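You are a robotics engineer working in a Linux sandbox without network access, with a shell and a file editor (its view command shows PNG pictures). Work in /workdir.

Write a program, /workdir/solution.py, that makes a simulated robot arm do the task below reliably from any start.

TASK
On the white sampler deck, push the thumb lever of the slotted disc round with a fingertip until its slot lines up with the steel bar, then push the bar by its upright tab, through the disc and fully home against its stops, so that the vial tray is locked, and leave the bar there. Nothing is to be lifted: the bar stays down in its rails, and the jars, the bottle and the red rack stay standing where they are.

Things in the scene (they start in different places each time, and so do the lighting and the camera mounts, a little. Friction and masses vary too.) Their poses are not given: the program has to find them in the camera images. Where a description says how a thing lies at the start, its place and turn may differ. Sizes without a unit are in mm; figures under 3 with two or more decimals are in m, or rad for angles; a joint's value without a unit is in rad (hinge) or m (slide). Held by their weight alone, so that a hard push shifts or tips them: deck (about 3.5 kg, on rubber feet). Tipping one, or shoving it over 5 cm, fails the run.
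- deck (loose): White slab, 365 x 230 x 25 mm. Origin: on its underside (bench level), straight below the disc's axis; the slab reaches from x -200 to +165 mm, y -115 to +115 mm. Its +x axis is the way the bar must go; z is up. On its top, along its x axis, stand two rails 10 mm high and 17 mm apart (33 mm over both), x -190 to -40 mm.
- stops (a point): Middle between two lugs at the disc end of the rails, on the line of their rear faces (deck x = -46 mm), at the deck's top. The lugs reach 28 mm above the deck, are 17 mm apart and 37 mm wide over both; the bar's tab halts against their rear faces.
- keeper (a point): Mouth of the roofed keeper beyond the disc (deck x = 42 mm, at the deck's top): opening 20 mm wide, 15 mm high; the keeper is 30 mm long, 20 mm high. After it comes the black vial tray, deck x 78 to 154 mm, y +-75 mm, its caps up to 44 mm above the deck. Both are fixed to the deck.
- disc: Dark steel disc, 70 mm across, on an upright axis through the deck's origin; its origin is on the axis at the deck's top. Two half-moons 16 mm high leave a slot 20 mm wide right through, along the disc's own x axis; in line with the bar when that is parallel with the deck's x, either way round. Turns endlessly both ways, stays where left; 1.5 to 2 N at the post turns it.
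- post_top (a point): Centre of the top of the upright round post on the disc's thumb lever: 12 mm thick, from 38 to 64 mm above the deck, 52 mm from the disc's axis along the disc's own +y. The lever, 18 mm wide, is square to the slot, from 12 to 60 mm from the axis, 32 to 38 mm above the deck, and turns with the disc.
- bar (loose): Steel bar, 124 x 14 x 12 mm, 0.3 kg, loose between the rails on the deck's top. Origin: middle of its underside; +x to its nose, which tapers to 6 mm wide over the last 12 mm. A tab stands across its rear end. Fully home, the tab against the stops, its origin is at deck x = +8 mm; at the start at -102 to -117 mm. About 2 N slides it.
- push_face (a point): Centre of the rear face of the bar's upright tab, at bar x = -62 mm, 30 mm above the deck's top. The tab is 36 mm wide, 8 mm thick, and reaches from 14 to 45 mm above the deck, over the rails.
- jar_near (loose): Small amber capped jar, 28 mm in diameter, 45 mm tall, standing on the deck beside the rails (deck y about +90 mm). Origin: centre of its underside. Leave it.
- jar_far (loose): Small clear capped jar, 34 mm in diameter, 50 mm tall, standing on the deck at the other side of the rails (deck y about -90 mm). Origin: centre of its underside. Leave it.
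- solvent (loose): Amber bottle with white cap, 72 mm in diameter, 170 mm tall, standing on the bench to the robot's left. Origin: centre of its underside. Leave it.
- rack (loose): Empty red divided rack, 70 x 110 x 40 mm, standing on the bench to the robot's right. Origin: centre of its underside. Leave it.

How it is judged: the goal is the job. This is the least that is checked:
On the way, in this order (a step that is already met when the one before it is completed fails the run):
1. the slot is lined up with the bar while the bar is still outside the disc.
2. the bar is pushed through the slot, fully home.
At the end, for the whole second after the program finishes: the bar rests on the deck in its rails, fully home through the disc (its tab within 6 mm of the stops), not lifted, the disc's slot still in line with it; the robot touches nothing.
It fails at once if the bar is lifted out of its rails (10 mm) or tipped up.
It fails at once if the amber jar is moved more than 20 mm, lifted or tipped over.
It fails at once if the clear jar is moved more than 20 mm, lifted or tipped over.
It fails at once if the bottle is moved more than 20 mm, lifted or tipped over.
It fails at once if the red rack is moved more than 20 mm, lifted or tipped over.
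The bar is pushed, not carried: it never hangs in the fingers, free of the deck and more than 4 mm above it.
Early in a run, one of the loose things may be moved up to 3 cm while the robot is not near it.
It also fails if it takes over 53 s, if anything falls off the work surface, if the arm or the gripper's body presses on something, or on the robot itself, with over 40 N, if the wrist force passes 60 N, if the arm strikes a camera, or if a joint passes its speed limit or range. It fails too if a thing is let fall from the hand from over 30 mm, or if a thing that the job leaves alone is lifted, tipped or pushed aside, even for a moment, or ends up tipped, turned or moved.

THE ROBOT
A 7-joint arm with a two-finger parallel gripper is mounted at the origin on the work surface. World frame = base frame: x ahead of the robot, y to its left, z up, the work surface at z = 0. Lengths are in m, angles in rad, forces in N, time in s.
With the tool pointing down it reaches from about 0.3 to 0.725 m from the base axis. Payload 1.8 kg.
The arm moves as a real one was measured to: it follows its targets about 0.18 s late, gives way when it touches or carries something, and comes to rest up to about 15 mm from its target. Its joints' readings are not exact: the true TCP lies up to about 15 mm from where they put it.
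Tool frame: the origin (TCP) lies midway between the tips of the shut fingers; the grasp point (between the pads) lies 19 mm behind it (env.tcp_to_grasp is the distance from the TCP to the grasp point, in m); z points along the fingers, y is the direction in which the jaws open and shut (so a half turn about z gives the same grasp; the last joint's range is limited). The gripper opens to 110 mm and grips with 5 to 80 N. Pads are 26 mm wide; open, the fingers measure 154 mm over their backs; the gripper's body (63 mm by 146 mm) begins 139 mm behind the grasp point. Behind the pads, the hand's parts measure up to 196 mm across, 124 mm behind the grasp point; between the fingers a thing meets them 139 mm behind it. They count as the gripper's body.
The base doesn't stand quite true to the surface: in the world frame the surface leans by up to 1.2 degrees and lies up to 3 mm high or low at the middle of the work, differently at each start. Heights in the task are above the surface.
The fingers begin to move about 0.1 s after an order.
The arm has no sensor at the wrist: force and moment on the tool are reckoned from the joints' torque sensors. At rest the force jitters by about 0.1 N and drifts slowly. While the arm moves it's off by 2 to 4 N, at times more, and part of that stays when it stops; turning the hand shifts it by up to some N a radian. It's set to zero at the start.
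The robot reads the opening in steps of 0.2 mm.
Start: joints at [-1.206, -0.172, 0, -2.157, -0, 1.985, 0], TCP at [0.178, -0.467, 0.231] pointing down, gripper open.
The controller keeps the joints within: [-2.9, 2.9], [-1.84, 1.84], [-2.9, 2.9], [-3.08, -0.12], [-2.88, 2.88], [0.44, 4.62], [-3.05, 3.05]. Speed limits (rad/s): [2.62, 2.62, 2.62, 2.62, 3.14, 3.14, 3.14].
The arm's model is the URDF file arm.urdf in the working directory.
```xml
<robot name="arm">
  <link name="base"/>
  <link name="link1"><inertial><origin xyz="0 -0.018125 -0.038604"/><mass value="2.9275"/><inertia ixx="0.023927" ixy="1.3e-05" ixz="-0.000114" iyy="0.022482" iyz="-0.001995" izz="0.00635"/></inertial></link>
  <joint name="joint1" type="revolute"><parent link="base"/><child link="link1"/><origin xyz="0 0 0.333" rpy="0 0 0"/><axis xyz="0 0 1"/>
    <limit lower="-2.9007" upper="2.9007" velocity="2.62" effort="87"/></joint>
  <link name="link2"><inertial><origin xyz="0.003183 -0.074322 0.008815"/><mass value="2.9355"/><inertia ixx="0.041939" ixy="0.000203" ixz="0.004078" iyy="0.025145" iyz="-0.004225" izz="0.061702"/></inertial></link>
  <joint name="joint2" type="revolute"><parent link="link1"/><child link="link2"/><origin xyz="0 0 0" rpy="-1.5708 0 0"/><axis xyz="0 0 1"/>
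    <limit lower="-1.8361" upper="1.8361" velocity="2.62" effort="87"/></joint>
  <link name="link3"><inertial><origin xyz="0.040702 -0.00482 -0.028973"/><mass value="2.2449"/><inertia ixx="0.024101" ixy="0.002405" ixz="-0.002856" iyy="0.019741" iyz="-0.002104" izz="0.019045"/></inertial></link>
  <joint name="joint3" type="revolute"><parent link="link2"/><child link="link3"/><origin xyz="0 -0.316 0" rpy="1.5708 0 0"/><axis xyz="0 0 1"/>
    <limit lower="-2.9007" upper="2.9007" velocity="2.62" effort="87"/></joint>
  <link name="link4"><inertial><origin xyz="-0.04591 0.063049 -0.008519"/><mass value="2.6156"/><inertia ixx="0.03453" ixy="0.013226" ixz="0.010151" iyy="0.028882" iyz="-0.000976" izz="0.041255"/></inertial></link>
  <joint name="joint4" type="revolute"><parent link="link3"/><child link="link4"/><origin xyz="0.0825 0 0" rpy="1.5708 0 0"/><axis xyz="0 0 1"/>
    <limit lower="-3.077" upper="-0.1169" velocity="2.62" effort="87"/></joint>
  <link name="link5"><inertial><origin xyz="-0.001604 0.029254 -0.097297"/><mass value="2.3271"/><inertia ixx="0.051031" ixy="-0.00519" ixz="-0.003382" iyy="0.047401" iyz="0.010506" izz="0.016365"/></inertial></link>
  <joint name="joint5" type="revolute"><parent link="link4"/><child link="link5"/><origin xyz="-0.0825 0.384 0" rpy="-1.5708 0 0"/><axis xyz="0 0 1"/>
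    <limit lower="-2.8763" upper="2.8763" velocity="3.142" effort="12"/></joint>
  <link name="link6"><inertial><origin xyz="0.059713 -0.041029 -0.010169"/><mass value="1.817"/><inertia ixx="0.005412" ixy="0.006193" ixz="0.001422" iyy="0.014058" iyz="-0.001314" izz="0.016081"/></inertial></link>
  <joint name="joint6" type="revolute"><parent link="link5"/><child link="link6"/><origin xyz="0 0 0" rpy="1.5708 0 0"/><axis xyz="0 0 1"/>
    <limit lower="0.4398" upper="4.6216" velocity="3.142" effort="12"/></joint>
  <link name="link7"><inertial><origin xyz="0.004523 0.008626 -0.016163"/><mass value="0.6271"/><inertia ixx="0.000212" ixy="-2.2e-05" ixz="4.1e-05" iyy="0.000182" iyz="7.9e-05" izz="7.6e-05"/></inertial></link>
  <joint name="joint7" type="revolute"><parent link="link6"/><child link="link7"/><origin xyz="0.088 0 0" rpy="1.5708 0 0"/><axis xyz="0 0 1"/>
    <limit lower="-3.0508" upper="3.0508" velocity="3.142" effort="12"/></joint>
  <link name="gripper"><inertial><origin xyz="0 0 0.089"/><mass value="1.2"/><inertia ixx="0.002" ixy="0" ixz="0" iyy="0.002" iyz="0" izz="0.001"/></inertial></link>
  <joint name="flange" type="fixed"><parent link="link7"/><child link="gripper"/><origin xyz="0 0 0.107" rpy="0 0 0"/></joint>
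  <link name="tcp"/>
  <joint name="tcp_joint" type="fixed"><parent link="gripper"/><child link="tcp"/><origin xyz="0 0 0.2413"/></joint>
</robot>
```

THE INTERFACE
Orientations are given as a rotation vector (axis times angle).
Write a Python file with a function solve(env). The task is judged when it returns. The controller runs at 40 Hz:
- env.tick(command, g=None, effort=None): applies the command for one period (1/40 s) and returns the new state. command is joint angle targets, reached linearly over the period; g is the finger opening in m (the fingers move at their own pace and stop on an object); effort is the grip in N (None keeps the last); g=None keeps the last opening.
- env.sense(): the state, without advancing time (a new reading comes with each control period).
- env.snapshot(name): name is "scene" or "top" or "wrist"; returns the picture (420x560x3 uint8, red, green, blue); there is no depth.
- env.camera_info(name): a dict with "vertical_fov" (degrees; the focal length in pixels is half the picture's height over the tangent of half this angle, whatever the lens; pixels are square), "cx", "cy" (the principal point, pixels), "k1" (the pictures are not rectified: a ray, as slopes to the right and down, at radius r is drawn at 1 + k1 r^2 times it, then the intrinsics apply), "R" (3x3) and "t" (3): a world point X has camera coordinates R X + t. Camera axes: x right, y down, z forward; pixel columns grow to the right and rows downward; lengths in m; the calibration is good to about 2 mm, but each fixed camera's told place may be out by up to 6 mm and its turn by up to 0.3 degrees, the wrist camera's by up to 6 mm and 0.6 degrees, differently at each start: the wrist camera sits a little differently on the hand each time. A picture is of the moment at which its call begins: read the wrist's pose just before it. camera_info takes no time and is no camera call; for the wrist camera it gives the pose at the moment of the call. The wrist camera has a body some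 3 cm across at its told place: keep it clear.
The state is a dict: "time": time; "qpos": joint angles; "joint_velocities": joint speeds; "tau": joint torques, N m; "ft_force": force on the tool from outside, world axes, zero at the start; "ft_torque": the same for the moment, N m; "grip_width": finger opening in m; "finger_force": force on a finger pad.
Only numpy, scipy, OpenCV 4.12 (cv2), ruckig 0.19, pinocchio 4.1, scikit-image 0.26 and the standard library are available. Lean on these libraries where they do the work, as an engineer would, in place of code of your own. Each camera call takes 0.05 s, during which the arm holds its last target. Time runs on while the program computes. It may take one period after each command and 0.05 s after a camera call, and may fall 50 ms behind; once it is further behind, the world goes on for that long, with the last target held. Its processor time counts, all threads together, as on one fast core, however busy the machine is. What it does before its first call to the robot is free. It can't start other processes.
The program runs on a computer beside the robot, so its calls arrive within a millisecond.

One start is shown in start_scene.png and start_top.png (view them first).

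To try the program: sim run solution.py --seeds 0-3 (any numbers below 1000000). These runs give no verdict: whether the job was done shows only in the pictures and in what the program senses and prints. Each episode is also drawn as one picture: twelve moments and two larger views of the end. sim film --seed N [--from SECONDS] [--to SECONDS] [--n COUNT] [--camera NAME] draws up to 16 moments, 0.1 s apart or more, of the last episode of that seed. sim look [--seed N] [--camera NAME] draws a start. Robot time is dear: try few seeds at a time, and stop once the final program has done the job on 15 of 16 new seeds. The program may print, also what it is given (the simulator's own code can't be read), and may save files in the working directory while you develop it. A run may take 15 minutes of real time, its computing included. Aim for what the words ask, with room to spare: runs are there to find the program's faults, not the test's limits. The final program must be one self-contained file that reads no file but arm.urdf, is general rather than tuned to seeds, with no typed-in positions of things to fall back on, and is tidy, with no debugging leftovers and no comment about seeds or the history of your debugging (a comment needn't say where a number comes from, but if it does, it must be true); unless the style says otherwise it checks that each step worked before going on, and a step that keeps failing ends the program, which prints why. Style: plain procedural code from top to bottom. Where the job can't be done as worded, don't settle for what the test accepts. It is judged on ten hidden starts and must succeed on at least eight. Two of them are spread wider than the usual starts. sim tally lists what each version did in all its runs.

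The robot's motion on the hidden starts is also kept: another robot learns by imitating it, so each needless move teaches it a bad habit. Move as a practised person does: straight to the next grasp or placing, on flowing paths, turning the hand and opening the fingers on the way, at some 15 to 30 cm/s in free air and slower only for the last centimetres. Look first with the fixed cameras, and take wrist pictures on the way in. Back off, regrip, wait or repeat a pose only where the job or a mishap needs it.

View /workdir/start_scene.png

View /workdir/start_top.png

```bash
cd /workdir; ls -la; sim --help; sim run --help; sim look --help; sim film --help; nproc
```

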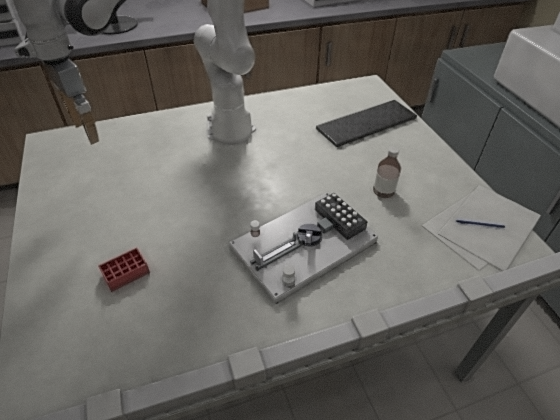

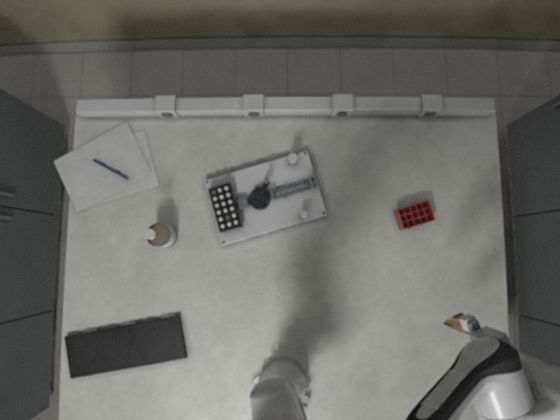

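```text
total 588
drwxr-xr-x  3 agent agent   4096 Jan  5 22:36 .
drwxr-xr-x 23 root  root    4096 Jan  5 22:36 ..
-rw-r--r--  1 agent agent   3548 Jan  1  1970 arm.urdf
drwxr-xr-x  2 agent agent   4096 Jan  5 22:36 pics
-rw-r--r--  1 agent agent 315278 Jan  1  1970 start_scene.png
-rw-r--r--  1 agent agent 267423 Jan  1  1970 start_top.png
usage: sim [-h] {run,look,film,tally} ...

positional arguments:
  {run,look,film,tally}

options:
  -h, --help            show this help message and exit
usage: sim run [-h] [--seeds SEEDS] [--film] program

positional arguments:
  program

options:
  -h, --help     show this help message and exit
  --seeds SEEDS
  --film
usage: sim look [-h] [--seed SEED] [--camera CAMERA]

options:
  -h, --help       show this help message and exit
  --seed SEED
  --camera CAMERA
usage: sim film [-h] [--seed SEED] [--from START] [--to STOP] [--n N]
                [--camera CAMERA]

options:
  -h, --help       show this help message and exit
  --seed SEED
  --from START
  --to STOP
  --n N
  --camera CAMERA
4
```

```bash
cd /workdir; cat arm.urdf | tail -8; sim look --seed 0 --camera wrist; for s in 0 1 2 3 4 5 6 7; do sim look --seed $s --camera top; done; ls pics; sim tally; python -c "import matplotlib; print('mpl')"; python -c "import pinocchio, cv2, ruckig; print('ok')"
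```

```text
  <link name="link7"><inertial><origin xyz="0.004523 0.008626 -0.016163"/><mass value="0.6271"/><inertia ixx="0.000212" ixy="-2.2e-05" ixz="4.1e-05" iyy="0.000182" iyz="7.9e-05" izz="7.6e-05"/></inertial></link>
  <joint name="joint7" type="revolute"><parent link="link6"/><child link="link7"/><origin xyz="0.088 0 0" rpy="1.5708 0 0"/><axis xyz="0 0 1"/>
    <limit lower="-3.0508" upper="3.0508" velocity="3.142" effort="12"/></joint>
  <link name="gripper"><inertial><origin xyz="0 0 0.089"/><mass value="1.2"/><inertia ixx="0.002" ixy="0" ixz="0" iyy="0.002" iyz="0" izz="0.001"/></inertial></link>
  <joint name="flange" type="fixed"><parent link="link7"/><child link="gripper"/><origin xyz="0 0 0.107" rpy="0 0 0"/></joint>
  <link name="tcp"/>
  <joint name="tcp_joint" type="fixed"><parent link="gripper"/><child link="tcp"/><origin xyz="0 0 0.2413"/></joint>
</robot>picture: /workdir/pics/look_1.png
picture: /workdir/pics/look_2.png
picture: /workdir/pics/look_3.png
picture: /workdir/pics/look_4.png
picture: /workdir/pics/look_5.png
picture: /workdir/pics/look_6.png
picture: /workdir/pics/look_7.png
picture: /workdir/pics/look_8.png
picture: /workdir/pics/look_9.png
look_1.png
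look_2.png
look_3.png
look_4.png
look_5.png
look_6.png
look_7.png
look_8.png
look_9.png
no runs yet
ok
Traceback (most recent call last):
  File "<string>", line 1, in <module>
    import matplotlib; print('mpl')
    ^^^^^^^^^^^^^^^^^
ModuleNotFoundError: No module named 'matplotlib'
```

```bash
cd /workdir; python -c "
import cv2,numpy as np
ims=[cv2.imread(f'pics/look_{i}.png') for i in range(2,10)]
print(ims[0].shape)
ims=[cv2.resize(i[100:290,150:400],None,fx=2,fy=2,interpolation=cv2.INTER_CUBIC) for i in ims]
cv2.imwrite('m.png',np.vstack([np.hstack(ims[:4]),np.hstack(ims[4:])]))"
```

View /workdir/m.png

View /workdir/pics/look_1.png

```text
(420, 560, 3)
```

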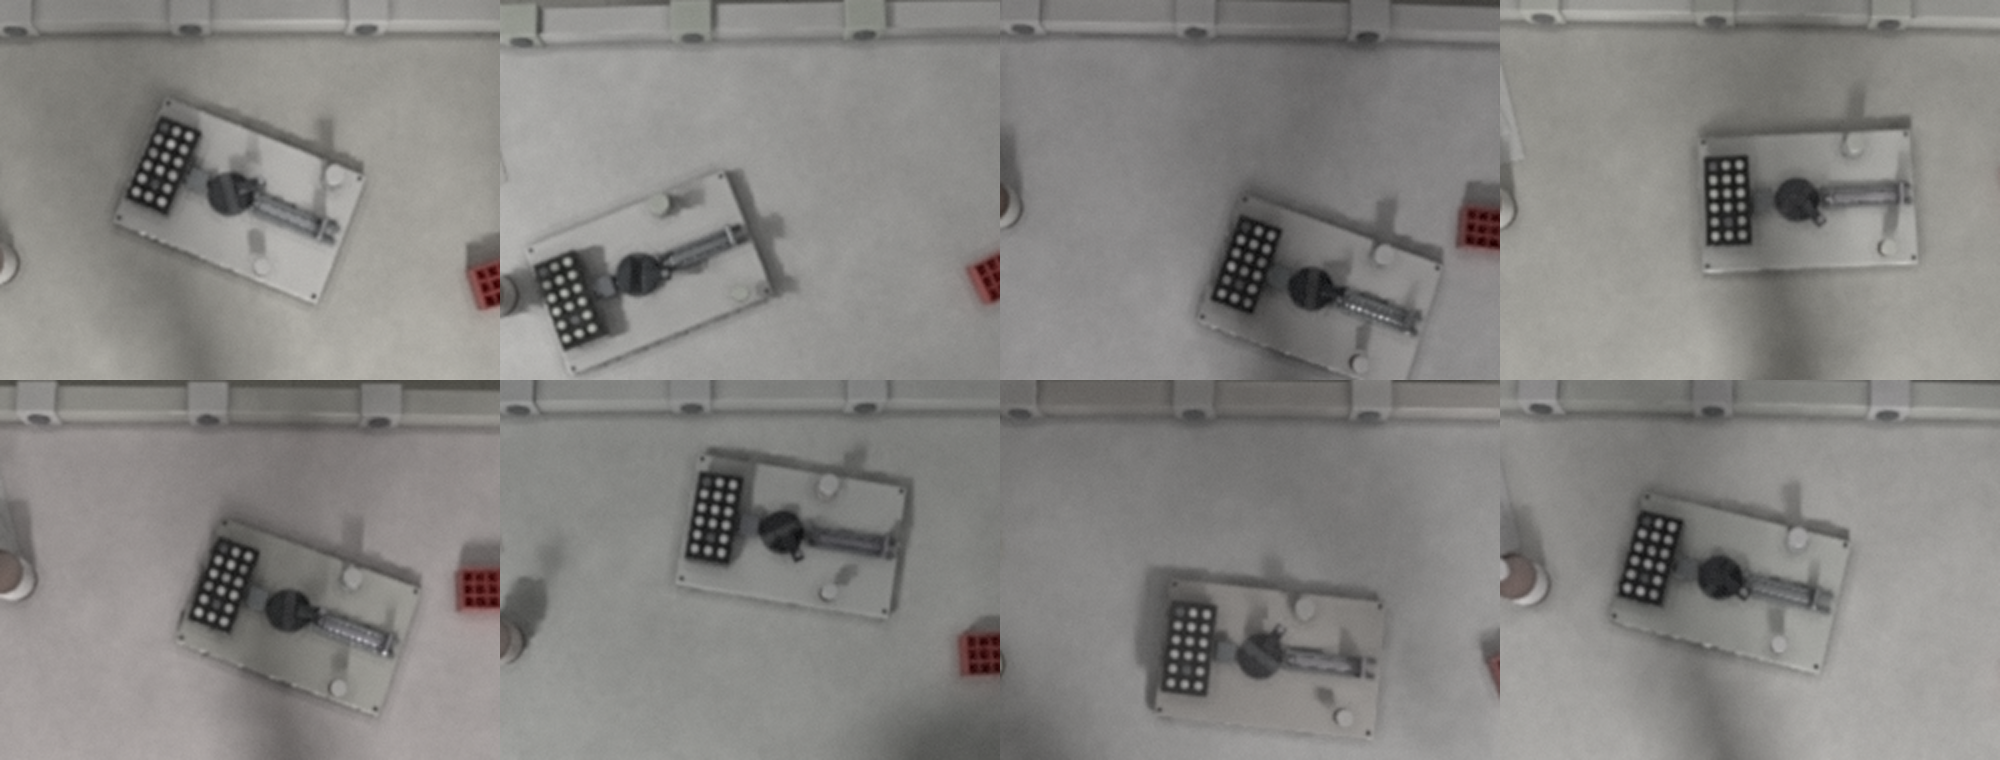

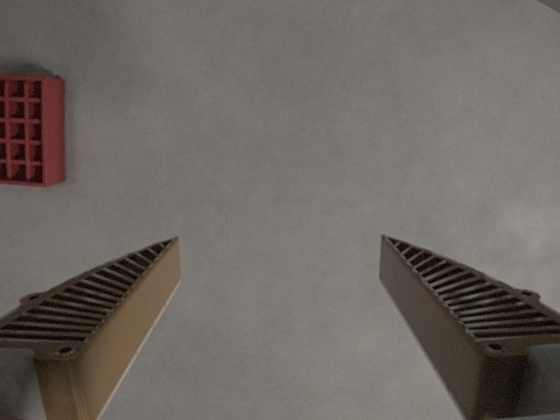

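```bash
cd /workdir; mkdir -p d; cat > probe0.py <<'E'
import numpy as np, pickle, hashlib
def solve(env):
    o={}
    for n in ('top','scene','wrist'):
        o[n]=(env.camera_info(n),env.snapshot(n))
    o['s']=env.sense()
    h=hashlib.md5(o['top'][1].tobytes()).hexdigest()[:6]
    pickle.dump(o,open(f'/workdir/d/start_{h}.pkl','wb'))
    np.set_printoptions(precision=4,suppress=True)
    print(h, [a for a in dir(env) if a[0]!='_'])
    for n in ('top','scene','wrist'):
        c=o[n][0]; print(n,c, -np.array(c['R']).T@c['t'])
    print(o['s'])
E
sim run probe0.py --seeds 0-2; ls d
```

```text
seed 0: ran (1.45 s)
  peaks (forces smoothed over 0.04 s; joint_speed as a share of its limit): {'wrist_N': 0.09, 'joint_speed': 0.0}
  printed:
    0947b6 ['IKError', 'camera_info', 'sense', 'snapshot', 'tcp_to_grasp', 'tick']
    top {'vertical_fov': 60.24189134151907, 'cx': 272.61629432315465, 'cy': 210.7721290857293, 'k1': -0.05293427302108723, 'R': array([[-0.0073, -0.9999, -0.0091],
           [-0.9931,  0.0084, -0.117 ],
           [ 0.1171,  0.0082, -0.9931]]), 't': array([0.0118, 0.5578, 1.1589])} [ 0.4183 -0.0024  1.2163]
    scene {'vertical_fov': 52.67505841984233, 'cx': 284.65472969001155, 'cy': 213.5936332033305, 'k1': -0.051040061724071155, 'R': array([[ 0.3578,  0.9337,  0.0144],
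           [ 0.6733, -0.2473, -0.6968],
           [-0.647 ,  0.259 , -0.7171]]), 't': array([-0.2153, -0.3021,  1.6029])} [ 1.3175 -0.2888  0.9421]
    wrist {'vertical_fov': 53.06554643591804, 'cx': 282.4599109208828, 'cy': 211.04637766609355, 'k1': -0.11326818072202809, 'R': array([[-0.9345, -0.356 ,  0.0011],
           [-0.3476,  0.9132,  0.2129],
           [-0.0768,  0.1986, -0.9771]]), 't': array([-0.0017,  0.4608,  0.5643])} [ 0.2019 -0.5335  0.4532]
    {'time': 0.15, 'qpos': array([-1.206 , -0.1731, -0.    , -2.1559, -0.    ,  1.985 ,  0.    ]), 'joint_velocities': array([-0.0017,  0.0004, -0.0001, -0.0004,  0.0003, -0.0011, -0.0009]), 'tau': array([ -0.1166, -26.3355,  -0.3236,  24.8706,   0.7257,   2.5607,
             0.1241]), 'ft_force': array([ 0.052 , -0.0391, -0.0045]), 'ft_torque': array([-0.008 , -0.009 , -0.0057]), 'finger_force': 0.0, 'grip_width': 0.11052600000000001}
seed 1: ran (1.45 s)
  peaks (forces smoothed over 0.04 s; joint_speed as a share of its limit): {'wrist_N': 0.13, 'joint_speed': 0.0}
  printed:
    d0884b ['IKError', 'camera_info', 'sense', 'snapshot', 'tcp_to_grasp', 'tick']
    top {'vertical_fov': 60.24189134151907, 'cx': 272.61629432315465, 'cy': 210.7721290857293, 'k1': -0.05293427302108723, 'R': array([[-0.0201, -0.9998, -0.0018],
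           [-0.9937,  0.0202, -0.1102],
           [ 0.1102, -0.0004, -0.9939]]), 't': array([0.0338, 0.554 , 1.183 ])} [0.4208 0.0231 1.2368]
    scene {'vertical_fov': 52.67505841984233, 'cx': 284.65472969001155, 'cy': 213.5936332033305, 'k1': -0.051040061724071155, 'R': array([[ 0.385 ,  0.9229,  0.0002],
           [ 0.6382, -0.2661, -0.7224],
           [-0.6667,  0.2782, -0.6915]]), 't': array([-0.2383, -0.2871,  1.5898])} [ 1.3349 -0.2988  0.8919]
    wrist {'vertical_fov': 53.06554643591804, 'cx': 282.4599109208828, 'cy': 211.04637766609355, 'k1': -0.11326818072202809, 'R': array([[-0.9345, -0.356 ,  0.0011],
           [-0.3476,  0.9132,  0.2129],
           [-0.0768,  0.1986, -0.9771]]), 't': array([-0.0017,  0.4608,  0.5643])} [ 0.2019 -0.5335  0.4532]
    {'time': 0.15, 'qpos': array([-1.206 , -0.1731,  0.    , -2.1559, -0.    ,  1.985 , -0.    ]), 'joint_velocities': array([ 0.0002, -0.002 , -0.0008,  0.0003,  0.0013,  0.0003,  0.0012]), 'tau': array([  0.4936, -26.5155,   0.3673,  24.8675,   0.7678,   2.5809,
             0.1249]), 'ft_force': array([ 0.0003, -0.0861, -0.0339]), 'ft_torque': array([-0.0061, -0.0023, -0.0128]), 'finger_force': 0.0, 'grip_width': 0.11052600000000001}
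seed 2: ran (1.45 s)
  peaks (forces smoothed over 0.04 s; joint_speed as a share of its limit): {'wrist_N': 0.11, 'joint_speed': 0.0}
  printed:
    eb1737 ['IKError', 'camera_info', 'sense', 'snapshot', 'tcp_to_grasp', 'tick']
    top {'vertical_fov': 60.24189134151907, 'cx': 272.61629432315465, 'cy': 210.7721290857293, 'k1': -0.05293427302108723, 'R': array([[ 0.0145, -0.9998,  0.0128],
           [-0.992 , -0.016 , -0.1254],
           [ 0.1256, -0.0109, -0.992 ]]), 't': array([-0.0002,  0.5599,  1.1783])} [0.4074 0.0215 1.2391]
    scene {'vertical_fov': 52.67505841984233, 'cx': 284.65472969001155, 'cy': 213.5936332033305, 'k1': -0.051040061724071155, 'R': array([[ 0.3539,  0.9353, -0.0012],
           [ 0.6705, -0.2547, -0.6968],
           [-0.652 ,  0.2458, -0.7173]]), 't': array([-0.2041, -0.3207,  1.6042])} [ 1.3332 -0.285   0.9269]
    wrist {'vertical_fov': 53.06554643591804, 'cx': 282.4599109208828, 'cy': 211.04637766609355, 'k1': -0.11326818072202809, 'R': array([[-0.9345, -0.356 ,  0.0011],
           [-0.3476,  0.9131,  0.2129],
           [-0.0768,  0.1986, -0.9771]]), 't': array([-0.0017,  0.4608,  0.5643])} [ 0.2019 -0.5334  0.4532]
    {'time': 0.15, 'qpos': array([-1.206 , -0.1731,  0.    , -2.156 ,  0.    ,  1.985 ,  0.    ]), 'joint_velocities': array([-0.0027,  0.0016,  0.0015,  0.0006, -0.0016,  0.0003, -0.0029]), 'tau': array([ -0.1204, -26.435 ,  -0.3458,  24.98  ,   0.7163,   2.6085,
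             0.1404]), 'ft_force': array([-0.1705, -0.3256, -0.2226]), 'ft_torque': array([ 0.0147, -0.0213,  0.0084]), 'finger_force': 0.0, 'grip_width': 0.11052600000000001}
3 run
start_0947b6.pkl
start_d0884b.pkl
start_eb1737.pkl
```

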